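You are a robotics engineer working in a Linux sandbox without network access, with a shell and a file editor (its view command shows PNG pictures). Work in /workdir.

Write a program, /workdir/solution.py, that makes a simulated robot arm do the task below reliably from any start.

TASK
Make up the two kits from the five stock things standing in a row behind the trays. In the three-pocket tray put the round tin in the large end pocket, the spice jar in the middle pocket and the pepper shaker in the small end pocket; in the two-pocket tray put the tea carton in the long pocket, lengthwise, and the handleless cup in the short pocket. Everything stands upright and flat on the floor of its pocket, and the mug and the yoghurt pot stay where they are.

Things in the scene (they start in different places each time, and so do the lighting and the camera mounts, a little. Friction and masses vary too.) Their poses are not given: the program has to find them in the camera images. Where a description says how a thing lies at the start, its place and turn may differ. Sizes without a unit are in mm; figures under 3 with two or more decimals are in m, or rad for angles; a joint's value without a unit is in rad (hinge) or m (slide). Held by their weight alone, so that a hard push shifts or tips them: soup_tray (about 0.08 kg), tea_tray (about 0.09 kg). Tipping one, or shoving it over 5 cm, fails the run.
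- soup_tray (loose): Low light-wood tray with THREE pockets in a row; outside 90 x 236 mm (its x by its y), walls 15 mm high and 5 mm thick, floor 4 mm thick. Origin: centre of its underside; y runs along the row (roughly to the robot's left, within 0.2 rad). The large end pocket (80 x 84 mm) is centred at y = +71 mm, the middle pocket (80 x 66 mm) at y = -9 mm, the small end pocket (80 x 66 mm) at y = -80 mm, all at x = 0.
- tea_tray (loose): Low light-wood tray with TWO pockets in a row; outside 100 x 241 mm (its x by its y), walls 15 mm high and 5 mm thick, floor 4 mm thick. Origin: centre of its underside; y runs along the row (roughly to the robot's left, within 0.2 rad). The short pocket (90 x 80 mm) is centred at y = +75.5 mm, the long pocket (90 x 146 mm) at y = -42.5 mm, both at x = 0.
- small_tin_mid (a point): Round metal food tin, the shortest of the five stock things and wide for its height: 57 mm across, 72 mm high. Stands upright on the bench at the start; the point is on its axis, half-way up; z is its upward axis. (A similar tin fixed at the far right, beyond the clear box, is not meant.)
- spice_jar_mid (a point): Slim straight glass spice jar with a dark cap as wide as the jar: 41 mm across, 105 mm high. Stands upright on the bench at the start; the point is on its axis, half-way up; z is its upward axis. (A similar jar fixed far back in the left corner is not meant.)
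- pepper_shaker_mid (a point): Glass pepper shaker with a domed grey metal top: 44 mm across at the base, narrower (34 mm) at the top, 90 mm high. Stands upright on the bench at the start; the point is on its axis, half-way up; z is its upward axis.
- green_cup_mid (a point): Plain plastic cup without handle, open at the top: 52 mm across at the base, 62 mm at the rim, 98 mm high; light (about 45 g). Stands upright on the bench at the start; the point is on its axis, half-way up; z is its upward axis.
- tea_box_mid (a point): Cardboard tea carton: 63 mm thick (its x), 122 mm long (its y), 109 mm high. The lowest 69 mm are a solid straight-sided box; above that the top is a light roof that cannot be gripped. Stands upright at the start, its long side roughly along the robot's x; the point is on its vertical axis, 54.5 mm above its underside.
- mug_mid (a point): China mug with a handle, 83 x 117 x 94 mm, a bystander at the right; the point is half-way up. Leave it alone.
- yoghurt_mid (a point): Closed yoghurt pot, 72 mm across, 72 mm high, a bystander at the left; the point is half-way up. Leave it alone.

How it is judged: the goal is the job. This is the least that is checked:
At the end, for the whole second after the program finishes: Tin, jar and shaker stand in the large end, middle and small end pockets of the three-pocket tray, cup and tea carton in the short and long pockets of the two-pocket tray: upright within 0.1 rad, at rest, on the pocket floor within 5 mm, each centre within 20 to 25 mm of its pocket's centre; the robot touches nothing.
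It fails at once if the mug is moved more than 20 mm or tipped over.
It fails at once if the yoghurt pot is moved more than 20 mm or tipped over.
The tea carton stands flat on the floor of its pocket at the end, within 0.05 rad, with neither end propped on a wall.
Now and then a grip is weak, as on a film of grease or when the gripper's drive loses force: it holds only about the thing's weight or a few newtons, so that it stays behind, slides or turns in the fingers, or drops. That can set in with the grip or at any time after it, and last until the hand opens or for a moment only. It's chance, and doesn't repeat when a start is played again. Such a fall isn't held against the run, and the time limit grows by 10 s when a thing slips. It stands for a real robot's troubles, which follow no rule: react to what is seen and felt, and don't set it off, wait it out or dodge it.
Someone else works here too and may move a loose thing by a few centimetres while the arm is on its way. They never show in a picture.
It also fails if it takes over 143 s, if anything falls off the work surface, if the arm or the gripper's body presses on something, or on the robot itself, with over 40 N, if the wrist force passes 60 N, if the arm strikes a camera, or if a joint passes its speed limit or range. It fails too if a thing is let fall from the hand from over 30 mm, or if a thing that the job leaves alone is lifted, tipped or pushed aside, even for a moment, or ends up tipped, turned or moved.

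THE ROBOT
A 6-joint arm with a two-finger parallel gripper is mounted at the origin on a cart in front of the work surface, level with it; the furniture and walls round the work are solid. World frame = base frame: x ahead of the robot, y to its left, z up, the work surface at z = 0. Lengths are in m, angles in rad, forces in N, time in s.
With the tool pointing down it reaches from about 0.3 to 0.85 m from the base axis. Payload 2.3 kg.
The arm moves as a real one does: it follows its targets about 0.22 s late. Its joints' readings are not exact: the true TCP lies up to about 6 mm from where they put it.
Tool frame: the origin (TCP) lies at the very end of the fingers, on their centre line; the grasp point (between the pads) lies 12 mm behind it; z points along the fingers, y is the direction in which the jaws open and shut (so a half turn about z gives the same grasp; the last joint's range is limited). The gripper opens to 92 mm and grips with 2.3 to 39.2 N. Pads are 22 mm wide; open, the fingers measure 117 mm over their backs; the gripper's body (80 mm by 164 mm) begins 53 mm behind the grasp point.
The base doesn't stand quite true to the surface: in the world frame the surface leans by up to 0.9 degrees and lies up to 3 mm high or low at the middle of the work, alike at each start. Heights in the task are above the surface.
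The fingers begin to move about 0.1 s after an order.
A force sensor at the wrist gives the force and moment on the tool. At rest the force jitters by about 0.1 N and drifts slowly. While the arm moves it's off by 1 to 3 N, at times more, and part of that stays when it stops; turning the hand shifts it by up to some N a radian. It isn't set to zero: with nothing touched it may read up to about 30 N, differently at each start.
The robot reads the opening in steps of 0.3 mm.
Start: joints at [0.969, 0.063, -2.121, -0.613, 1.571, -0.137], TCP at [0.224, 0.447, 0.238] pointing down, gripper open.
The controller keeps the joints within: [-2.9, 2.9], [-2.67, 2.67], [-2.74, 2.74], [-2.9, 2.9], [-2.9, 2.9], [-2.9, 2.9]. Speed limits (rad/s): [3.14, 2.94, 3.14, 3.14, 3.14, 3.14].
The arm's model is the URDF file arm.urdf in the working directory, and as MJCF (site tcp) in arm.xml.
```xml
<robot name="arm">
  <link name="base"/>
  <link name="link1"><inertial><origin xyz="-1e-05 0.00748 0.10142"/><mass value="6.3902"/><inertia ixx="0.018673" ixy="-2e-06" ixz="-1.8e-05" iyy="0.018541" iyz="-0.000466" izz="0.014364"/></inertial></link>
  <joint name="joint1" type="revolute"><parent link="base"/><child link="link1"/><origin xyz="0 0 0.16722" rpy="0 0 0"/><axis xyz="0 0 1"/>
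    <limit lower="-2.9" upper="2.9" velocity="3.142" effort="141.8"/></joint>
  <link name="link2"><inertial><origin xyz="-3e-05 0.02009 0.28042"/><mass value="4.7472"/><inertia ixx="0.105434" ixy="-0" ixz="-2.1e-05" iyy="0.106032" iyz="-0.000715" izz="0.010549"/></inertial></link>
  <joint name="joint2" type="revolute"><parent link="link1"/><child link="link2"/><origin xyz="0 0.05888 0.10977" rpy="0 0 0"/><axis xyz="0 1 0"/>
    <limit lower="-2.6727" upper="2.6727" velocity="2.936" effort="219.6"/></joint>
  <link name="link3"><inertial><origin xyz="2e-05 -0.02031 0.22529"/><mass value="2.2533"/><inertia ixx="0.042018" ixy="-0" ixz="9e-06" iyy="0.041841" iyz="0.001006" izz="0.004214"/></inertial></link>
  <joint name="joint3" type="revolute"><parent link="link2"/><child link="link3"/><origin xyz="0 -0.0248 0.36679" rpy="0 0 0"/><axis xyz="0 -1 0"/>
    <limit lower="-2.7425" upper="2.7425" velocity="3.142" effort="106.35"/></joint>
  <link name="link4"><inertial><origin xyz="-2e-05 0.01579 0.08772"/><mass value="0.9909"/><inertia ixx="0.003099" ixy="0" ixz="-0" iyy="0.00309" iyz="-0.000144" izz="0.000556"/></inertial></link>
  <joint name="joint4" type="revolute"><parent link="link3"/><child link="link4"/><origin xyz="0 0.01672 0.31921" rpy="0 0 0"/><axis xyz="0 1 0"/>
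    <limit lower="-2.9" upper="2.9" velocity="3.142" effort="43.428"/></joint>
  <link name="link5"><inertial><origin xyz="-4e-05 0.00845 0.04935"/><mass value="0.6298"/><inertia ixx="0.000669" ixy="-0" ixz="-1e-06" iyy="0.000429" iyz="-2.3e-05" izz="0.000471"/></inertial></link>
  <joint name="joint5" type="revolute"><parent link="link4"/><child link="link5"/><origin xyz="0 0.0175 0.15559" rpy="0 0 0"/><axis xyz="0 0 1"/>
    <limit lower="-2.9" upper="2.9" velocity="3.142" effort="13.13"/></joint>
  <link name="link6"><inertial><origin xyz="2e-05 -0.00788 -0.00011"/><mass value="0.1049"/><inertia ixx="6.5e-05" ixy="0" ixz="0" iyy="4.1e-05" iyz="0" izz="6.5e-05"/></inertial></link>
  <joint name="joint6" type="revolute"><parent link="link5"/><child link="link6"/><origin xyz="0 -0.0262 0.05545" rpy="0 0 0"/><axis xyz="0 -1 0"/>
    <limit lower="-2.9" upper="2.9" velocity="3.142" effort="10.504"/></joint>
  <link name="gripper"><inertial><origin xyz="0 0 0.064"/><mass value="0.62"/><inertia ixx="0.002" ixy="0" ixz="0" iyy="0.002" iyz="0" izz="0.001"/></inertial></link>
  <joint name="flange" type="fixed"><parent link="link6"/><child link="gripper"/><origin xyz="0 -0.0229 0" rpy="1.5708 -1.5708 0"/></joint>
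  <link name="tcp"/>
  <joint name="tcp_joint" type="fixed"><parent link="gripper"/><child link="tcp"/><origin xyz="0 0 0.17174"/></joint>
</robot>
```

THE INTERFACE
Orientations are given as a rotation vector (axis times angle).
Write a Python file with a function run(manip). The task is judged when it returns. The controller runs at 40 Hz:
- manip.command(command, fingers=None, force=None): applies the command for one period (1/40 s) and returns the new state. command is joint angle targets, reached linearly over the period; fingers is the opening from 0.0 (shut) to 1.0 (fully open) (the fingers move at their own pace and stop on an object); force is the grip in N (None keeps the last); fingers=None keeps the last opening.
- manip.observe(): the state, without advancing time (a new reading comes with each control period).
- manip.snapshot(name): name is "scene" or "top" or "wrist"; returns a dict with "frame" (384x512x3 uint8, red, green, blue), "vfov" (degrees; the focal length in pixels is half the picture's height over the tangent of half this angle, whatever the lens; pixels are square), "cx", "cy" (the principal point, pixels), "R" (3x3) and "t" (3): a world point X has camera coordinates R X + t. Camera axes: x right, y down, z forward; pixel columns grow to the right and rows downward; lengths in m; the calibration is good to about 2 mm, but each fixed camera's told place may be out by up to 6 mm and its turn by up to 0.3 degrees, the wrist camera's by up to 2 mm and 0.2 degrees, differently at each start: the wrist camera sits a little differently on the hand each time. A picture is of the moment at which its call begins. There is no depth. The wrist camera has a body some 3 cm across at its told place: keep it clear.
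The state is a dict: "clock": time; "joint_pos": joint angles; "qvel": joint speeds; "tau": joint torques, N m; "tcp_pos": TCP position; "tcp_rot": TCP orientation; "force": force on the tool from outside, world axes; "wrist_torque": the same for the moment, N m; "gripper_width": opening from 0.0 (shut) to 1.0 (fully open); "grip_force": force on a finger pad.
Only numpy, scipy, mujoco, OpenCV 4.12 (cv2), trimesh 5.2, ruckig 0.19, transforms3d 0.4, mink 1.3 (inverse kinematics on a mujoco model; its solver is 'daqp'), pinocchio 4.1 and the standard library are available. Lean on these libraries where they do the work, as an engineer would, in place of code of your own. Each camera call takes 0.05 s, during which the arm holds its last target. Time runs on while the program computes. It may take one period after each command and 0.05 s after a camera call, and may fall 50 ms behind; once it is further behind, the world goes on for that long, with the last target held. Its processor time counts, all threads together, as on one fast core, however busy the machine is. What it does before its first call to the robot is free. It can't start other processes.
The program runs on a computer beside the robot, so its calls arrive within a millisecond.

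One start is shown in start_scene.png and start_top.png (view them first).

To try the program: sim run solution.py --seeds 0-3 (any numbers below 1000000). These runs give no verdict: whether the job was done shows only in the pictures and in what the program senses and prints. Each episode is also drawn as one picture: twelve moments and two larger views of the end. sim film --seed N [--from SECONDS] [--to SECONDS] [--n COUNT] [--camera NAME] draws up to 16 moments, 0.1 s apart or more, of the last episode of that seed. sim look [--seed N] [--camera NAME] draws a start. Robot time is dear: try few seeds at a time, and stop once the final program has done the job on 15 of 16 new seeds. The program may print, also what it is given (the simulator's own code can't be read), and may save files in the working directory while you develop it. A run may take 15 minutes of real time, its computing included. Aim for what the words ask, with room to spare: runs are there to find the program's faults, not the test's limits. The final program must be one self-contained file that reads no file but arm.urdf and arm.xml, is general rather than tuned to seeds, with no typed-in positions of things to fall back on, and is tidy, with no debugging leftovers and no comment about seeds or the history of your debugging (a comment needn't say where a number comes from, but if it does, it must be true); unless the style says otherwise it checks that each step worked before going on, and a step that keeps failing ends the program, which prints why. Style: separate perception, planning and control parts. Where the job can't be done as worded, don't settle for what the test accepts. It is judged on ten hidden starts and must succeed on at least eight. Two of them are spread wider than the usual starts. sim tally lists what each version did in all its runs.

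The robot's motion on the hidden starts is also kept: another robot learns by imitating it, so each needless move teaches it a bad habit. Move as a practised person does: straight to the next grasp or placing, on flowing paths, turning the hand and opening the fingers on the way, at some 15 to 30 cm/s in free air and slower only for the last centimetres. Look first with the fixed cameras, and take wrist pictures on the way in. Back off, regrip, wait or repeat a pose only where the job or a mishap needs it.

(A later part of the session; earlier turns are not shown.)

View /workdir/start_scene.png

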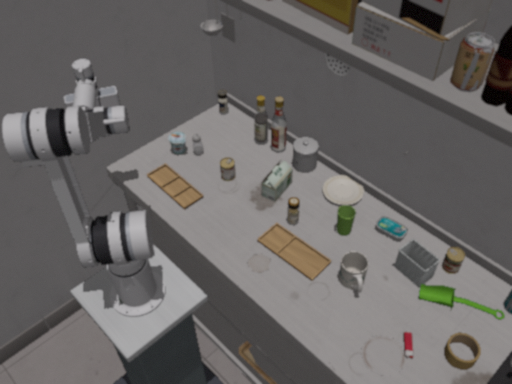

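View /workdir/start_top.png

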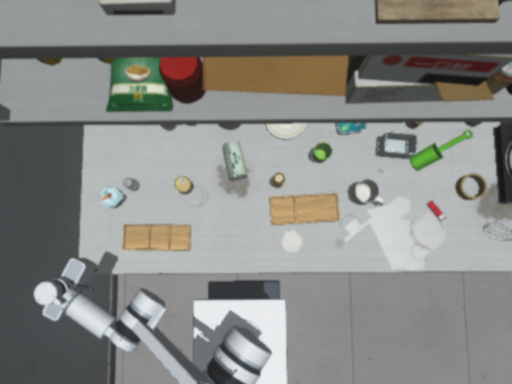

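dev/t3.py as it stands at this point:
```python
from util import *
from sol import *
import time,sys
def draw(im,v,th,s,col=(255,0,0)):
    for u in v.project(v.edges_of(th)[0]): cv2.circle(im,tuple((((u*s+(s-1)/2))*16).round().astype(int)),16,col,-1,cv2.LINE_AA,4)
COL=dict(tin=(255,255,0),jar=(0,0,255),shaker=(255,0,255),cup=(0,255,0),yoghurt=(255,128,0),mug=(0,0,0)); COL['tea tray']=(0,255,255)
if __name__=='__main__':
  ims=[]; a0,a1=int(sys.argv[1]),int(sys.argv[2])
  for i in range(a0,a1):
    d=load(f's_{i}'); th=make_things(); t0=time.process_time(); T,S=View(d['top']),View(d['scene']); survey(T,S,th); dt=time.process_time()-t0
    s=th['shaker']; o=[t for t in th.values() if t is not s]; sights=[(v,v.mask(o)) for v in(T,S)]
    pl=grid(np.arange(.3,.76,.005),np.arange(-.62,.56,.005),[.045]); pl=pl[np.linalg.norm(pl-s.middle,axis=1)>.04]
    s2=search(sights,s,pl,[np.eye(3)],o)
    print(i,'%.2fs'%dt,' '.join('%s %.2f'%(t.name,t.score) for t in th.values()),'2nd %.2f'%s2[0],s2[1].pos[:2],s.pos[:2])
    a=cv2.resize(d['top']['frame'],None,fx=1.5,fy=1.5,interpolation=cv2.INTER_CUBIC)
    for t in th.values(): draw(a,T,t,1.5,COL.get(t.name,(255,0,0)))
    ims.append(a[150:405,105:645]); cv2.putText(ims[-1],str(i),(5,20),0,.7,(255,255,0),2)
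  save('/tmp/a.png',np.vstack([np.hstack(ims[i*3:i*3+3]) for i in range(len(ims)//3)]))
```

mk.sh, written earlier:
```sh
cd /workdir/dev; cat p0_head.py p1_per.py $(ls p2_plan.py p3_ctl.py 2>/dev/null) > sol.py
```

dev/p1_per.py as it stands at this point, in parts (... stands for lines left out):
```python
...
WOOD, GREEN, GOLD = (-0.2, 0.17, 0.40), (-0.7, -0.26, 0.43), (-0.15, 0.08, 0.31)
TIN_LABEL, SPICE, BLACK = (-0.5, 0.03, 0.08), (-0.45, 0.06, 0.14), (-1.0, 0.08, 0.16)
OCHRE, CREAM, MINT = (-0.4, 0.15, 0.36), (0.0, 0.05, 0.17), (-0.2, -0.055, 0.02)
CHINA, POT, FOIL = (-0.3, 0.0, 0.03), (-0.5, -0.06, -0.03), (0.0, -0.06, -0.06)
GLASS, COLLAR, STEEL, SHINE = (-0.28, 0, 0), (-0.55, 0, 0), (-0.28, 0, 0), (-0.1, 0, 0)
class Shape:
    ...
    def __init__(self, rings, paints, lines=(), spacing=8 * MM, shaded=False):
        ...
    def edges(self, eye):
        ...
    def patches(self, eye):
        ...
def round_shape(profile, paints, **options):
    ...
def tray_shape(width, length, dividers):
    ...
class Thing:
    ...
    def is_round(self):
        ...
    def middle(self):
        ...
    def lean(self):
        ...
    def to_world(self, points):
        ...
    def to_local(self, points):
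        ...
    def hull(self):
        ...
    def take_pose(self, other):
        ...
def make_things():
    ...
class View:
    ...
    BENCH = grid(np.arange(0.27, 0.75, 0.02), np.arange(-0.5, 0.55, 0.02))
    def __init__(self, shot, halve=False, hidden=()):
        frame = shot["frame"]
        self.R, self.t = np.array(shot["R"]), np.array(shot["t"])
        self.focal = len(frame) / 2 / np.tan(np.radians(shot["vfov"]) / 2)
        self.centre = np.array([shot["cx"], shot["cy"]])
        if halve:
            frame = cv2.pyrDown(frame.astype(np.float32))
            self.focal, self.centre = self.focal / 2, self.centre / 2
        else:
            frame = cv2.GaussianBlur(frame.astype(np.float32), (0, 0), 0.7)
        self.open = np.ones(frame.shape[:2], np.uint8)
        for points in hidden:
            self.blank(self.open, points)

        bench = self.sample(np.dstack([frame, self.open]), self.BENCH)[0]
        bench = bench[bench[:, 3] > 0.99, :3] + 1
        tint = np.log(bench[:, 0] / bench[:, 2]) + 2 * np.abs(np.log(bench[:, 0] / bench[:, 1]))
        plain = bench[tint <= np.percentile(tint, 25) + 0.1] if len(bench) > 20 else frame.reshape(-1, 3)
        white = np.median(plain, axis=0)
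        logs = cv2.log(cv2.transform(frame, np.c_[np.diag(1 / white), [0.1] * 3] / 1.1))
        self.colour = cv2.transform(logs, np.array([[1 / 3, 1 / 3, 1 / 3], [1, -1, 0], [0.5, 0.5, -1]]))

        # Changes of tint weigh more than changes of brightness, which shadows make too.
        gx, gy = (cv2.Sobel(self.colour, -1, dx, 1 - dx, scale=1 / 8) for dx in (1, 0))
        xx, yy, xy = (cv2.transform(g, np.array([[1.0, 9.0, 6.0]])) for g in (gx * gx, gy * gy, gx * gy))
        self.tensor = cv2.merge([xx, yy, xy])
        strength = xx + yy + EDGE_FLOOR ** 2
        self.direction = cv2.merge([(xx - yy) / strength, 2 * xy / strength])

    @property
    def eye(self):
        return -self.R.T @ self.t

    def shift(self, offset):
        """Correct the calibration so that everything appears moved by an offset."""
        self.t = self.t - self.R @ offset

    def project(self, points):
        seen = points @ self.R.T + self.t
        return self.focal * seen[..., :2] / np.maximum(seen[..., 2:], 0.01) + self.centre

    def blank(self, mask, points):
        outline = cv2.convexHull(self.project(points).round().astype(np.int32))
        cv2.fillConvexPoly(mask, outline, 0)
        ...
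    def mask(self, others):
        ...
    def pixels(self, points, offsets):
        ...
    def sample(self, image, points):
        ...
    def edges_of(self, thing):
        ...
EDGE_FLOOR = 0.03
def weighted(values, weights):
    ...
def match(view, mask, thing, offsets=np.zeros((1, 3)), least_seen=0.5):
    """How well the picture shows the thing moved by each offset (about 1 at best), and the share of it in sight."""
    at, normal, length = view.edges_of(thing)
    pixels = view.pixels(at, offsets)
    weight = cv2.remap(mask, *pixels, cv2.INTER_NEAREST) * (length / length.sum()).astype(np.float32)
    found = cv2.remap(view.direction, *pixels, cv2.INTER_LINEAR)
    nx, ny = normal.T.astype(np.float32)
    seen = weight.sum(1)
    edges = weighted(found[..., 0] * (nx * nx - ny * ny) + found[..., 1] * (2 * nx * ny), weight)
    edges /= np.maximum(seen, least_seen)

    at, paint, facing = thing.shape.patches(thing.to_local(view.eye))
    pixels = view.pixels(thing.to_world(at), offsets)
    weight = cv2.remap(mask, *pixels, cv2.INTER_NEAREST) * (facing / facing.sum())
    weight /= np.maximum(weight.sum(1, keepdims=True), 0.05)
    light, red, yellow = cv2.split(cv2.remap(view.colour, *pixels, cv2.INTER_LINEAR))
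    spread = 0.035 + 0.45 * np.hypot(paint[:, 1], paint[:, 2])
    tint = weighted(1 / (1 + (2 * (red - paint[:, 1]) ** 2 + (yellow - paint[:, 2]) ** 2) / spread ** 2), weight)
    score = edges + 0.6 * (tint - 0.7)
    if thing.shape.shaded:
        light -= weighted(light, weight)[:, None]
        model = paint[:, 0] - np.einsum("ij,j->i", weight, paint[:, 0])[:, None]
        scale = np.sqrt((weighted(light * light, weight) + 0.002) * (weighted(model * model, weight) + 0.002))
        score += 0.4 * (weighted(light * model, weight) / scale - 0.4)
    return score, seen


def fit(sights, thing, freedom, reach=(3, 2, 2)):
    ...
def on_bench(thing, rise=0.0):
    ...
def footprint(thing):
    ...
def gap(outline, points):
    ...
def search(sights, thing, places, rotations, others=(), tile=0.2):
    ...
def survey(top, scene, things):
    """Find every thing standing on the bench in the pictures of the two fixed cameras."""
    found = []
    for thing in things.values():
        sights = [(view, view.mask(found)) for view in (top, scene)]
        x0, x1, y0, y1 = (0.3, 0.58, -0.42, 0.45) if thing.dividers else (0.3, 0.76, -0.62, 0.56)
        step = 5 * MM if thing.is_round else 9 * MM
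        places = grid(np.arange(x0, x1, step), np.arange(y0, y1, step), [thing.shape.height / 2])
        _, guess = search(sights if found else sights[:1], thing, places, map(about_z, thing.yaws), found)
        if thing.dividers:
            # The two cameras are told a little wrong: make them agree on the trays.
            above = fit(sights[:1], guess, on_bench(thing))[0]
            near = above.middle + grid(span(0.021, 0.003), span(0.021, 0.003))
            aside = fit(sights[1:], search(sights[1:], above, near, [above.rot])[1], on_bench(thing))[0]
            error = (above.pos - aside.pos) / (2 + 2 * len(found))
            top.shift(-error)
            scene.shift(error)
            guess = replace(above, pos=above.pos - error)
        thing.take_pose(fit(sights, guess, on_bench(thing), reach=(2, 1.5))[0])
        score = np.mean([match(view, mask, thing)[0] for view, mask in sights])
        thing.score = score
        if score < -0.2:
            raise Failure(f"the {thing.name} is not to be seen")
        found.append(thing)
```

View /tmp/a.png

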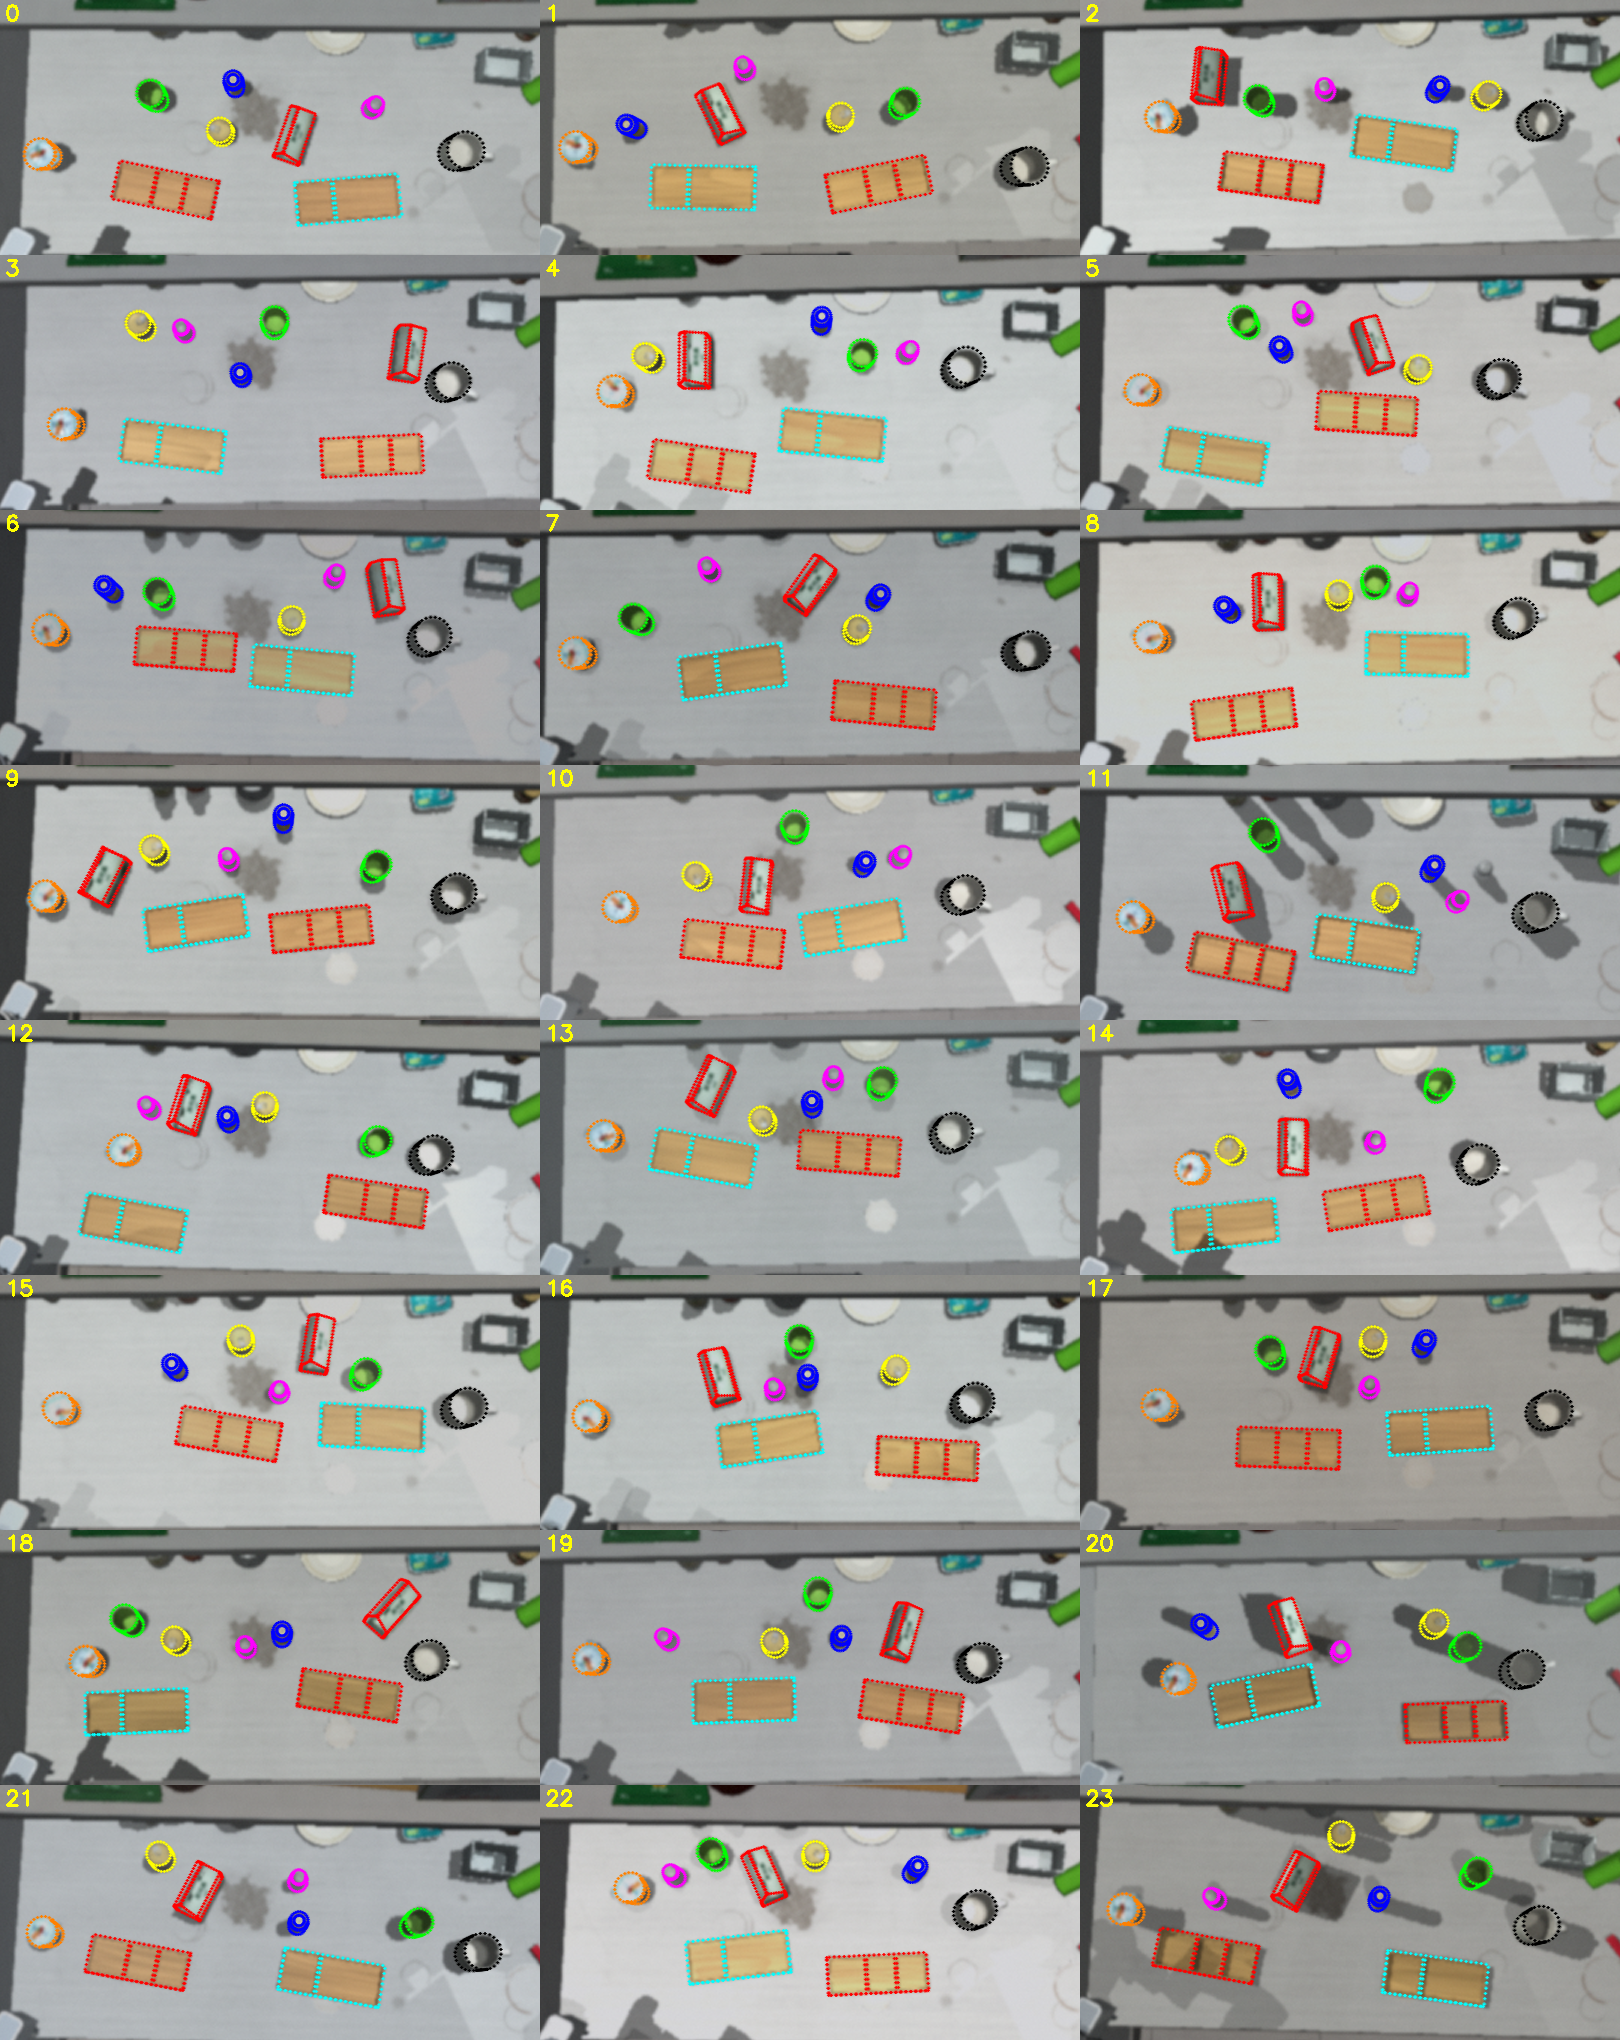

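```bash
cd /workdir/dev; python - <<'E'
s=open('p1_per.py').read()
s=s.replace("""        self.direction = cv2.merge([(xx - yy) / strength, 2 * xy / strength])
""","""        self.direction = cv2.merge([(xx - yy) / strength, 2 * xy / strength])
        self.busy = cv2.blur((xx + yy) / strength, (11, 11))
        self.relief = None
""")
s=s.replace("""    def project(self, points):
""","""    def compare(self, other):
        \"\"\"Map what stands proud of the bench: shadows and stains look alike to both cameras.\"\"\"
        corners = oblong(200, 400, 0, x=500)
        warp = cv2.getPerspectiveTransform(*(view.project(corners).astype(np.float32) for view in (other, self)))
        mine = self.colour[..., 0]
        theirs = cv2.warpPerspective(other.colour[..., 0], warp, mine.shape[::-1])
        self.relief = np.minimum(np.abs(mine - theirs) / (0.1 + 0.3 * np.abs(mine)), 1)

    def project(self, points):
""")
s=s.replace("""    if thing.shape.shaded:
""","""    if view.relief is not None:
        score += weighted(cv2.remap(view.relief, *pixels, cv2.INTER_NEAREST), weight) - 0.7
    if thing.shape.shaded:
""")
s=s.replace("""        _, guess = search(sights if found else sights[:1], thing, places, map(about_z, thing.yaws), found)
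""","""        if thing.dividers:
            places = places[top.sample(top.colour, places)[0, :, 2] > WOOD[2] / 2]
        else:
            scene.compare(top)
            places = places[(top.sample(top.busy * sights[0][1], places)[0] > 0.2)
                            & (scene.sample(scene.busy, places)[0] > 0.2)]
        _, guess = search(sights if found else sights[:1], thing, places, map(about_z, thing.yaws), found)
""")
s=s.replace("self.sample(np.dstack([frame, self.open]), self.BENCH)[0]","self.sample(np.dstack([frame, self.open]), self.BENCH)[0]")
s+='''def wrist_view(shot, tcp, rot, opening):
    """A wrist picture with the hand's own parts blanked out."""
    half = opening / MM / 2
    parts = [np.vstack([oblong(12, 5, 0, y=side * (half + 4)), oblong(14, 9, -30, y=side * (half + 7)),
                        oblong(14, 11, -65, y=side * (half + 9))]) for side in (-1, 1)]
    parts.append(np.vstack([oblong(40, 120, -65, x=-24), oblong(40, 120, -108)]))
    return View(shot, halve=True, hidden=[part @ rot.T + tcp for part in parts])


'''
open('p1_per.py','w').write(s)
E
sh mk.sh; export OPENBLAS_NUM_THREADS=1; python t3.py 0 24 | cut -c1-6,38-200
cat > t4.py <<'E'
from t3 import *
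d=load('p_1'); th=make_things(); survey(View(d['shots'][0][1]),View(d['shots'][1][1]),th)
for t in th.values(): print(t.name,t.pos)
S=[s for s in d['shots'] if s[0]=='wrist']; out={}; ims=[]
for k,(n,shot,st) in enumerate(S):
    t0=time.process_time(); v=wrist_view(shot,st['tcp_pos'],Rotation.from_rotvec(st['tcp_rot']).as_matrix(),st['gripper_width']*.092); tv=time.process_time()-t0
    im=shot['frame'].copy(); im[cv2.resize(v.open,None,fx=2,fy=2)==0]//=2
    for t in th.values():
        m=v.mask([o for o in th.values() if o is not t and not o.dividers and np.linalg.norm(o.middle-v.eye)<np.linalg.norm(t.middle-v.eye)+.02*bool(t.dividers)])
        if match(v,m,t)[1][0]<.5: continue
        t0=time.process_time()
        sc,g=search([(v,m)],t,t.middle+grid(span(.048,.003),span(.048,.003),[-.003]),[t.rot])
        t1=time.process_time()
        f,dv=fit([(v,m)],g,on_bench(t,.005)); t2=time.process_time()
        s,seen=match(v,m,f); pl=t.middle+grid(span(.048,.003),span(.048,.003),[-.003]); s2=search([(v,m)],t,pl[np.linalg.norm(pl-f.middle,axis=1)>.015],[t.rot])[0]
        out.setdefault(t.name,[]).append('%2d eye z %.2f '%(k,v.eye[2])+str(np.round(f.pos*1000,1))+' yaw %.3f sc %.2f %.2f 2nd %.2f seen %.2f '%(np.arctan2(f.rot[1,0],f.rot[0,0]),sc,s[0],s2,seen[0])+str(np.round(dv,2))+' ms %.0f %.0f %.0f'%(tv*1e3,(t1-t0)*1e3,(t2-t1)*1e3))
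        for u in v.project(v.edges_of(f)[0]): cv2.circle(im,tuple((u*32).round().astype(int)),16,(255,0,0),-1,cv2.LINE_AA,4)
    ims.append(im[:305])
for n in out: print(n); print('\n'.join(out[n]))
ims=[ims[i] for i in(1,2,3,6,9,11,13,16,20,23,36,44)]
save('/tmp/b.png',np.vstack([np.hstack(ims[i*3:i*3+3]) for i in range(4)]))
E
python t4.py
```

View /tmp/b.png

```text
0 0.46cup 0.95 tin 0.98 jar 0.93 carton 0.58 yoghurt 0.73 mug 0.81 shaker 0.72 2nd 0.36 [0.46 0.46] [ 0.5857 -0.2551]
1 0.49cup 1.00 tin 0.96 jar 0.89 carton 0.58 yoghurt 0.66 mug 0.84 shaker 0.69 2nd 0.28 [ 0.42 -0.57] [0.6511 0.1153]
2 0.50cup 0.81 tin 0.95 jar 0.93 carton 0.73 yoghurt 0.55 mug 0.82 shaker 0.57 2nd 0.36 [ 0.595 -0.275] [0.6111 0.0313]
3 0.45cup 1.00 tin 1.10 jar 1.03 carton 0.55 yoghurt 0.54 mug 0.88 shaker 0.85 2nd 0.39 [ 0.49 -0.5 ] [0.6451 0.1757]
4 0.53cup 0.92 tin 1.14 jar 0.89 carton 0.65 yoghurt 0.51 mug 0.93 shaker 0.82 2nd 0.52 [ 0.545 -0.445] [ 0.6046 -0.2695]
5 0.54cup 0.91 tin 0.91 jar 0.74 carton 0.63 yoghurt 0.58 mug 0.87 shaker 0.82 2nd 0.37 [ 0.505 -0.43 ] [0.6963 0.0763]
6 0.56cup 0.93 tin 0.97 jar 0.88 carton 0.60 yoghurt 0.55 mug 0.81 shaker 0.67 2nd 0.44 [ 0.52 -0.46] [ 0.6698 -0.1851]
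7 0.55cup 0.92 tin 1.05 jar 1.00 carton 0.61 yoghurt 0.59 mug 0.96 shaker 0.88 2nd 0.34 [ 0.455 -0.61 ] [0.676  0.1808]
8 0.52cup 0.95 tin 0.99 jar 0.90 carton 0.65 yoghurt 0.64 mug 0.85 shaker 0.82 2nd 0.30 [ 0.57 -0.48] [ 0.6356 -0.18  ]
9 0.55cup 0.99 tin 1.01 jar 0.84 carton 0.65 yoghurt 0.78 mug 0.86 shaker 0.70 2nd 0.45 [ 0.51  -0.495] [0.6062 0.0904]
10 0.5 cup 0.96 tin 0.96 jar 0.94 carton 0.66 yoghurt 0.58 mug 0.78 shaker 0.57 2nd 0.34 [ 0.49  -0.455] [ 0.6057 -0.2603]
11 0.6 cup 0.95 tin 0.96 jar 0.90 carton 0.65 yoghurt 0.63 mug 0.71 shaker 0.49 2nd 0.27 [0.755 0.03 ] [ 0.5959 -0.3298]
12 0.5 cup 1.00 tin 1.04 jar 0.95 carton 0.60 yoghurt 0.62 mug 0.85 shaker 0.84 2nd 0.33 [ 0.495 -0.47 ] [0.617  0.2507]
13 0.5 cup 1.06 tin 1.03 jar 0.97 carton 0.68 yoghurt 0.69 mug 0.89 shaker 0.79 2nd 0.41 [ 0.535 -0.4  ] [ 0.6765 -0.0795]
14 0.5 cup 0.94 tin 0.88 jar 0.94 carton 0.67 yoghurt 0.59 mug 0.79 shaker 0.61 2nd 0.24 [ 0.475 -0.365] [ 0.554  -0.0799]
15 0.4 cup 0.96 tin 0.97 jar 0.86 carton 0.56 yoghurt 0.50 mug 0.95 shaker 0.54 2nd 0.38 [ 0.505 -0.52 ] [ 0.5498 -0.0448]
16 0.5 cup 0.93 tin 1.03 jar 0.91 carton 0.66 yoghurt 0.74 mug 0.92 shaker 0.77 2nd 0.40 [ 0.49 -0.45] [0.5522 0.0607]
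17 0.5 cup 0.89 tin 1.02 jar 0.86 carton 0.63 yoghurt 0.60 mug 0.84 shaker 0.51 2nd 0.31 [ 0.47  -0.535] [ 0.5451 -0.0692]
18 0.5 cup 0.94 tin 0.91 jar 0.91 carton 0.61 yoghurt 0.58 mug 0.87 shaker 0.55 2nd 0.33 [ 0.515 -0.435] [0.553  0.0405]
19 0.5 cup 0.96 tin 1.02 jar 0.91 carton 0.64 yoghurt 0.72 mug 0.91 shaker 0.83 2nd 0.32 [ 0.515 -0.475] [0.5751 0.3062]
20 0.4 cup 0.85 tin 0.90 jar 0.83 carton 0.67 yoghurt 0.50 mug 0.79 shaker 0.43 2nd 0.34 [ 0.49 -0.51] [ 0.5403 -0.0252]
21 0.5 cup 0.94 tin 0.79 jar 0.91 carton 0.75 yoghurt 0.69 mug 0.91 shaker 0.60 2nd 0.28 [0.74  0.275] [ 0.6306 -0.0995]
22 0.4 cup 0.87 tin 0.95 jar 0.71 carton 0.57 yoghurt 0.61 mug 0.93 shaker 0.86 2nd 0.35 [0.695 0.135] [0.6262 0.2961]
23 0.6 cup 0.95 tin 0.88 jar 0.89 carton 0.68 yoghurt 0.62 mug 0.51 shaker 0.60 2nd 0.21 [ 0.49 -0.54] [0.5459 0.2703]
tea tray [ 0.3756  0.216  -0.    ]
soup tray [ 0.3757 -0.193   0.    ]
cup [ 0.5545 -0.2498  0.    ]
tin [ 0.53   -0.1058  0.    ]
jar [0.5149 0.3708 0.    ]
carton [0.5422 0.1713 0.    ]
yoghurt [0.4695 0.4939 0.    ]
mug [ 0.4059 -0.5196  0.    ]
shaker [0.6511 0.1153 0.    ]
tea tray
 0 eye z 0.39 [372.5 208.7  -4. ] yaw -0.040 sc 0.98 0.97 2nd 0.55 seen 0.58 [0.17 0.22 0.71 0.13] ms 2 3 1
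 1 eye z 0.38 [373.1 208.9  -4.7] yaw -0.043 sc 1.01 1.02 2nd 0.50 seen 0.62 [0.07 0.18 0.75 0.09] ms 1 3 1
24 eye z 0.32 [373.4 212.6  -8.2] yaw -0.041 sc 1.00 1.06 2nd 0.75 seen 0.79 [0.04 0.12 0.34 0.06] ms 2 4 1
25 eye z 0.29 [373.5 212.5  -7.8] yaw -0.041 sc 0.99 1.05 2nd 0.74 seen 0.75 [0.04 0.11 0.3  0.06] ms 2 4 1
28 eye z 0.32 [373.3 212.1  -8.3] yaw -0.041 sc 1.00 1.07 2nd 0.75 seen 0.83 [0.04 0.1  0.32 0.05] ms 2 4 2
29 eye z 0.32 [373.5 211.4  -9.1] yaw -0.041 sc 0.95 1.03 2nd 0.60 seen 1.00 [0.04 0.07 0.25 0.05] ms 1 3 1
30 eye z 0.32 [374.1 209.3  -8.9] yaw -0.040 sc 0.89 0.95 2nd 0.52 seen 1.00 [0.03 0.05 0.24 0.05] ms 2 3 1
31 eye z 0.32 [374.5 211.4  -5.6] yaw -0.040 sc 0.91 1.00 2nd 0.48 seen 1.00 [0.04 0.07 0.32 0.05] ms 2 3 1
32 eye z 0.29 [374.5 208.6  -7.1] yaw -0.040 sc 0.90 0.98 2nd 0.60 seen 1.00 [0.03 0.05 0.2  0.04] ms 2 3 1
33 eye z 0.18 [375.1 209.2  -6.2] yaw -0.042 sc 0.88 0.96 2nd 0.54 seen 0.54 [0.04 0.03 0.23 0.05] ms 2 4 1
34 eye z 0.17 [375.1 209.3  -6.1] yaw -0.041 sc 0.86 0.94 2nd 0.55 seen 0.53 [0.04 0.03 0.22 0.05] ms 1 4 1
35 eye z 0.32 [374.6 211.8  -5.6] yaw -0.040 sc 0.93 0.99 2nd 0.50 seen 1.00 [0.04 0.07 0.33 0.05] ms 2 3 1
36 eye z 0.32 [375.8 213.   -3.5] yaw -0.043 sc 1.03 1.04 2nd 0.71 seen 0.95 [0.06 0.09 0.34 0.05] ms 2 4 1
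45 eye z 0.32 [373.5 207.6  -6. ] yaw -0.030 sc 1.00 1.03 2nd 0.73 seen 0.60 [0.15 0.27 0.73 0.11] ms 2 5 1
49 eye z 0.32 [373.6 208.6  -5.2] yaw -0.029 sc 0.98 1.02 2nd 0.69 seen 0.57 [0.14 0.2  0.6  0.12] ms 2 6 1
jar
 0 eye z 0.39 [511.7 357.6  -5.6] yaw 0.000 sc 0.93 0.96 2nd 0.23 seen 0.76 [0.29 0.19 0.81 1.  ] ms 2 3 1
 1 eye z 0.38 [512.5 357.9  -9.9] yaw 0.000 sc 0.96 1.06 2nd 0.32 seen 1.00 [0.16 0.13 0.71 1.  ] ms 1 3 1
 2 eye z 0.36 [510.5 360.7  -7.7] yaw 0.000 sc 1.14 1.14 2nd -0.23 seen 1.00 [0.06 0.06 0.81 1.  ] ms 2 2 1
 3 eye z 0.35 [510.3 362.1  -8.3] yaw 0.000 sc 0.92 1.00 2nd -0.01 seen 1.00 [0.15 0.07 0.79 1.  ] ms 2 2 1
 4 eye z 0.35 [510.1 362.1  -8.6] yaw 0.000 sc 0.92 0.99 2nd 0.01 seen 1.00 [0.16 0.07 0.78 1.  ] ms 1 2 1
 5 eye z 0.34 [510.7 362.6  -7.2] yaw 0.000 sc 0.85 0.90 2nd 0.03 seen 1.00 [0.16 0.11 0.78 1.  ] ms 1 2 1
 6 eye z 0.32 [510.1 365.2  -8.8] yaw 0.000 sc 0.87 0.93 2nd 0.34 seen 0.88 [0.15 0.27 0.63 1.  ] ms 1 4 1
 7 eye z 0.32 [510.4 364.8  -8.1] yaw 0.000 sc 0.83 0.89 2nd 0.29 seen 0.72 [0.17 0.3  0.68 1.  ] ms 1 4 1
36 eye z 0.32 [512.3 362.1 -10.9] yaw 0.000 sc 0.97 1.12 2nd 0.01 seen 1.00 [0.05 0.06 0.59 1.  ] ms 2 2 1
yoghurt
 0 eye z 0.39 [465.9 483.1  -7.4] yaw 0.000 sc 0.69 0.74 2nd 0.26 seen 1.00 [0.18 0.06 0.62 1.  ] ms 2 3 1
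 1 eye z 0.38 [466.6 485.3  -8.3] yaw 0.000 sc 0.37 0.36 2nd 0.17 seen 1.00 [0.1  0.08 0.71 1.  ] ms 1 2 1
 2 eye z 0.36 [466.5 485.4  -7.1] yaw 0.000 sc 0.47 0.48 2nd -0.02 seen 1.00 [0.09 0.12 0.64 1.  ] ms 2 2 1
36 eye z 0.32 [466.5 487.2  -9.1] yaw 0.000 sc 0.58 0.70 2nd 0.07 seen 1.00 [0.05 0.16 0.5  1.  ] ms 2 3 1
carton
 2 eye z 0.36 [541.4 159.4  -4.3] yaw -1.168 sc 0.59 0.77 2nd 0.35 seen 1.00 [0.06 0.16 0.43 0.11] ms 2 3 1
 3 eye z 0.35 [541.5 160.2  -4.5] yaw -1.149 sc 0.66 0.77 2nd 0.45 seen 1.00 [0.07 0.14 0.44 0.11] ms 2 3 1
 4 eye z 0.35 [541.7 160.3  -4.3] yaw -1.149 sc 0.65 0.76 2nd 0.45 seen 1.00 [0.07 0.13 0.43 0.11] ms 1 3 1
 5 eye z 0.34 [541.6 160.9  -4. ] yaw -1.148 sc 0.64 0.74 2nd 0.48 seen 0.99 [0.08 0.12 0.5  0.13] ms 1 3 1
 6 eye z 0.32 [541.4 165.   -5.2] yaw -1.104 sc 0.62 0.61 2nd 0.46 seen 1.00 [0.08 0.05 0.42 0.1 ] ms 1 2 1
 7 eye z 0.32 [542.2 161.3  -2.6] yaw -1.131 sc 0.62 0.61 2nd 0.49 seen 1.00 [0.08 0.05 0.39 0.1 ] ms 1 2 1
 8 eye z 0.32 [543.  159.7  -3.6] yaw -1.155 sc 0.52 0.71 2nd 0.34 seen 1.00 [0.06 0.07 0.35 0.11] ms 1 2 1
 9 eye z 0.32 [540.9 164.1  -5. ] yaw -1.104 sc 0.68 0.68 2nd 0.56 seen 0.63 [0.07 0.24 0.52 0.16] ms 1 3 1
10 eye z 0.32 [541.  160.4  -0.7] yaw -1.112 sc 0.67 0.69 2nd 0.47 seen 0.60 [0.08 0.18 0.44 0.16] ms 1 3 1
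36 eye z 0.32 [541.6 157.   -7.2] yaw -1.159 sc 0.67 0.80 2nd 0.43 seen 0.70 [0.06 0.15 0.39 0.15] ms 2 3 1
37 eye z 0.32 [541.7 157.7  -7.1] yaw -1.165 sc 0.57 0.73 2nd 0.47 seen 0.80 [0.08 0.18 0.48 0.11] ms 2 4 1
43 eye z 0.32 [541.5 158.1  -8.7] yaw -1.175 sc 0.59 0.74 2nd 0.54 seen 0.64 [0.14 0.15 0.7  0.17] ms 1 6 1
44 eye z 0.32 [543.1 160.5  -5.2] yaw -1.147 sc 0.65 0.75 2nd 0.60 seen 0.93 [0.06 0.08 0.42 0.11] ms 1 2 1
45 eye z 0.32 [541.8 159.3  -3.3] yaw -1.155 sc 0.60 0.72 2nd 0.46 seen 1.00 [0.05 0.09 0.28 0.1 ] ms 2 3 1
46 eye z 0.29 [539.3 159.5  -3.7] yaw -1.127 sc 0.68 0.71 2nd 0.43 seen 0.76 [0.04 0.1  0.31 0.14] ms 2 3 1
49 eye z 0.32 [539.9 159.5  -4.1] yaw -1.158 sc 0.67 0.75 2nd 0.42 seen 0.87 [0.06 0.11 0.36 0.13] ms 2 3 1
shaker
 3 eye z 0.35 [645.1 103.7  -3.7] yaw 0.000 sc 0.98 1.01 2nd 0.47 seen 0.91 [0.06 0.3  0.78 1.  ] ms 2 3 1
 4 eye z 0.35 [645.2 103.5  -3.8] yaw 0.000 sc 0.99 1.00 2nd 0.50 seen 0.94 [0.06 0.3  0.78 1.  ] ms 1 3 1
 5 eye z 0.34 [645.  104.4  -3.6] yaw 0.000 sc 0.94 0.97 2nd 0.44 seen 1.00 [0.06 0.25 0.76 1.  ] ms 1 2 1
 6 eye z 0.32 [644.2 106.8   0.4] yaw 0.000 sc 0.78 0.84 2nd 0.37 seen 1.00 [0.06 0.08 0.75 1.  ] ms 1 2 1
 7 eye z 0.32 [644.2 106.4   0. ] yaw 0.000 sc 0.78 0.82 2nd 0.34 seen 1.00 [0.06 0.07 0.74 1.  ] ms 1 2 1
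 8 eye z 0.32 [645.1 103.9  -4.8] yaw 0.000 sc 0.62 0.69 2nd 0.22 seen 1.00 [0.09 0.07 0.84 1.  ] ms 1 2 1
 9 eye z 0.32 [644.6 107.5  -5. ] yaw 0.000 sc 0.96 0.98 2nd 0.37 seen 1.00 [0.05 0.2  0.67 1.  ] ms 1 3 1
10 eye z 0.32 [644.6 107.9  -5.4] yaw 0.000 sc 0.97 1.00 2nd 0.37 seen 1.00 [0.05 0.22 0.67 1.  ] ms 1 3 1
11 eye z 0.32 [644.8 109.7  -6.3] yaw 0.000 sc 0.94 1.01 2nd 0.38 seen 0.81 [0.05 0.29 0.76 1.  ] ms 1 3 1
43 eye z 0.32 [644.9 104.2  -4.3] yaw 0.000 sc 0.91 0.93 2nd 0.31 seen 1.00 [0.07 0.24 0.73 1.  ] ms 1 2 1
44 eye z 0.32 [643.5 106.   -0. ] yaw 0.000 sc 0.80 0.81 2nd 0.30 seen 1.00 [0.09 0.05 0.7  1.  ] ms 1 2 1
tin
 6 eye z 0.32 [ 526.7 -111.9   -6.2] yaw 0.000 sc 1.07 1.09 2nd 0.48 seen 0.71 [0.12 0.28 0.66 1.  ] ms 1 3 1
 7 eye z 0.32 [ 526.7 -111.8   -6.2] yaw 0.000 sc 1.08 1.09 2nd 0.51 seen 0.84 [0.12 0.26 0.62 1.  ] ms 1 3 1
 8 eye z 0.32 [ 526.9 -111.    -6.2] yaw 0.000 sc 1.13 1.14 2nd 0.46 seen 1.00 [0.1 0.2 0.5 1. ] ms 1 2 1
 9 eye z 0.32 [ 527.5 -109.2   -5.9] yaw 0.000 sc 1.13 1.17 2nd 0.29 seen 0.87 [0.11 0.08 0.71 1.  ] ms 1 2 1
10 eye z 0.32 [ 527.8 -108.9   -5.6] yaw 0.000 sc 1.02 1.08 2nd 0.31 seen 0.87 [0.12 0.07 0.69 1.  ] ms 1 2 1
11 eye z 0.32 [ 527.9 -108.8   -5.9] yaw 0.000 sc 0.87 0.88 2nd 0.11 seen 1.00 [0.11 0.05 0.57 1.  ] ms 1 2 1
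12 eye z 0.32 [ 528.5 -109.1   -4.3] yaw 0.000 sc 0.98 1.00 2nd 0.27 seen 0.74 [0.11 0.21 0.69 1.  ] ms 1 2 1
13 eye z 0.32 [ 528.5 -109.5   -3.9] yaw 0.000 sc 1.00 1.05 2nd 0.25 seen 0.76 [0.11 0.22 0.65 1.  ] ms 1 2 1
14 eye z 0.32 [ 528.  -108.    -5.8] yaw 0.000 sc 1.00 1.04 2nd 0.24 seen 1.00 [0.1  0.17 0.53 1.  ] ms 1 2 1
15 eye z 0.32 [ 528.  -107.9   -5.9] yaw 0.000 sc 1.09 1.12 2nd 0.18 seen 1.00 [0.05 0.17 0.48 1.  ] ms 1 2 1
44 eye z 0.32 [ 527.2 -110.5   -5.4] yaw 0.000 sc 1.13 1.15 2nd 0.35 seen 1.00 [0.07 0.19 0.46 1.  ] ms 1 3 1
45 eye z 0.32 [ 527.2 -109.2   -5.5] yaw 0.000 sc 1.16 1.18 2nd 0.27 seen 1.00 [0.04 0.12 0.49 1.  ] ms 2 2 1
46 eye z 0.29 [ 527.2 -109.3   -5.6] yaw 0.000 sc 1.15 1.18 2nd 0.31 seen 1.00 [0.04 0.1  0.4  1.  ] ms 2 2 1
47 eye z 0.18 [ 527.6 -110.3   -5.6] yaw 0.000 sc 0.95 1.02 2nd 0.27 seen 0.56 [0.02 0.08 0.25 1.  ] ms 2 3 1
49 eye z 0.32 [ 527.2 -108.9   -5.1] yaw 0.000 sc 1.03 1.11 2nd 0.24 seen 1.00 [0.05 0.1  0.5  1.  ] ms 2 2 1
50 eye z 0.32 [ 527.8 -108.6   -5.4] yaw 0.000 sc 0.86 0.88 2nd 0.12 seen 0.94 [0.09 0.06 0.64 1.  ] ms 2 2 1
51 eye z 0.32 [ 527.8 -108.    -4. ] yaw 0.000 sc 0.91 0.90 2nd 0.28 seen 0.61 [0.21 0.26 0.82 1.  ] ms 2 3 1
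cup
 9 eye z 0.32 [ 552.3 -255.8   -8.2] yaw 0.000 sc 0.90 0.88 2nd 0.33 seen 0.92 [0.08 0.18 0.49 1.  ] ms 1 2 1
10 eye z 0.32 [ 552.3 -255.    -7.9] yaw 0.000 sc 0.86 0.91 2nd 0.25 seen 1.00 [0.07 0.17 0.41 1.  ] ms 1 2 1
11 eye z 0.32 [ 552.7 -253.8   -7.7] yaw 0.000 sc 0.85 0.91 2nd 0.18 seen 1.00 [0.08 0.14 0.43 1.  ] ms 1 2 1
12 eye z 0.32 [ 553.5 -251.5   -6.8] yaw 0.000 sc 0.99 1.03 2nd 0.29 seen 1.00 [0.09 0.05 0.48 1.  ] ms 1 2 1
13 eye z 0.32 [ 553.7 -251.4   -6.5] yaw 0.000 sc 1.02 1.04 2nd 0.26 seen 1.00 [0.09 0.05 0.49 1.  ] ms 1 2 1
14 eye z 0.32 [ 553.3 -251.3   -6.3] yaw 0.000 sc 1.03 1.05 2nd 0.29 seen 0.87 [0.09 0.05 0.56 1.  ] ms 1 2 1
15 eye z 0.32 [ 553.8 -251.4   -6.1] yaw 0.000 sc 0.98 1.02 2nd 0.14 seen 1.00 [0.05 0.06 0.45 1.  ] ms 1 1 1
50 eye z 0.32 [ 553.  -253.5   -7.6] yaw 0.000 sc 0.85 0.91 2nd 0.17 seen 1.00 [0.06 0.13 0.42 1.  ] ms 2 2 1
soup tray
15 eye z 0.32 [ 373.  -194.3   -6.9] yaw 0.172 sc 0.98 1.03 2nd 0.70 seen 0.62 [0.11 0.08 0.39 0.1 ] ms 1 3 1
16 eye z 0.32 [ 373.4 -193.9   -7.2] yaw 0.175 sc 0.93 0.95 2nd 0.47 seen 1.00 [0.05 0.07 0.29 0.05] ms 2 3 1
17 eye z 0.32 [ 373.8 -194.9   -6.5] yaw 0.177 sc 0.95 0.97 2nd 0.43 seen 1.00 [0.04 0.08 0.29 0.05] ms 1 3 1
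18 eye z 0.29 [ 373.6 -193.3   -6.7] yaw 0.174 sc 0.92 1.02 2nd 0.53 seen 0.99 [0.03 0.04 0.19 0.04] ms 1 3 1
19 eye z 0.18 [ 375.2 -197.7   -6.8] yaw 0.176 sc 0.74 0.85 2nd 0.58 seen 0.64 [0.03 0.06 0.16 0.06] ms 2 4 1
20 eye z 0.17 [ 378.6 -193.1   -5.5] yaw 0.176 sc 0.76 0.95 2nd 0.55 seen 0.54 [0.05 0.03 0.14 0.06] ms 2 4 1
21 eye z 0.32 [ 373.7 -194.2   -7. ] yaw 0.174 sc 0.94 0.98 2nd 0.46 seen 1.00 [0.04 0.07 0.28 0.05] ms 2 3 1
22 eye z 0.32 [ 372.9 -193.1   -9.1] yaw 0.174 sc 0.92 0.98 2nd 0.49 seen 1.00 [0.04 0.05 0.28 0.05] ms 1 3 2
23 eye z 0.32 [ 372.1 -195.5   -7.7] yaw 0.175 sc 1.00 1.02 2nd 0.71 seen 1.00 [0.03 0.08 0.27 0.04] ms 2 3 1
24 eye z 0.32 [ 371.9 -195.5   -7.9] yaw 0.177 sc 1.03 1.04 2nd 0.72 seen 0.88 [0.04 0.09 0.35 0.05] ms 2 4 1
25 eye z 0.29 [ 372.3 -194.8   -5.9] yaw 0.173 sc 1.02 1.04 2nd 0.62 seen 0.82 [0.05 0.1  0.34 0.07] ms 2 4 1
28 eye z 0.32 [ 371.7 -195.    -8.2] yaw 0.176 sc 1.03 1.02 2nd 0.71 seen 0.85 [0.05 0.11 0.35 0.06] ms 2 3 1
29 eye z 0.32 [ 372.7 -198.1   -5.4] yaw 0.173 sc 0.99 1.01 2nd 0.63 seen 0.54 [0.08 0.15 0.44 0.11] ms 1 4 1
45 eye z 0.32 [ 371.2 -196.4   -3.5] yaw 0.175 sc 0.98 0.94 2nd 0.68 seen 0.71 [0.11 0.13 0.46 0.09] ms 2 3 1
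46 eye z 0.29 [ 369.4 -194.9   -7.8] yaw 0.172 sc 1.00 0.99 2nd 0.71 seen 0.56 [0.12 0.17 0.5  0.09] ms 2 4 1
49 eye z 0.32 [ 370.8 -194.7   -4. ] yaw 0.174 sc 1.02 1.00 2nd 0.58 seen 0.78 [0.09 0.12 0.34 0.08] ms 2 3 1
mug
15 eye z 0.32 [ 406.4 -520.4    0.2] yaw 0.000 sc 0.95 0.97 2nd 0.51 seen 0.51 [0.13 0.24 0.61 1.  ] ms 1 3 1
16 eye z 0.32 [ 405.5 -520.2   -3.1] yaw 0.000 sc 0.87 0.88 2nd 0.43 seen 0.70 [0.05 0.19 0.58 1.  ] ms 2 3 1
17 eye z 0.32 [ 404.8 -519.8   -3. ] yaw 0.000 sc 0.86 0.86 2nd 0.44 seen 0.71 [0.05 0.18 0.56 1.  ] ms 1 3 1
21 eye z 0.32 [ 404.8 -519.5   -3. ] yaw 0.000 sc 0.90 0.89 2nd 0.47 seen 0.63 [0.05 0.18 0.54 1.  ] ms 2 3 1
```

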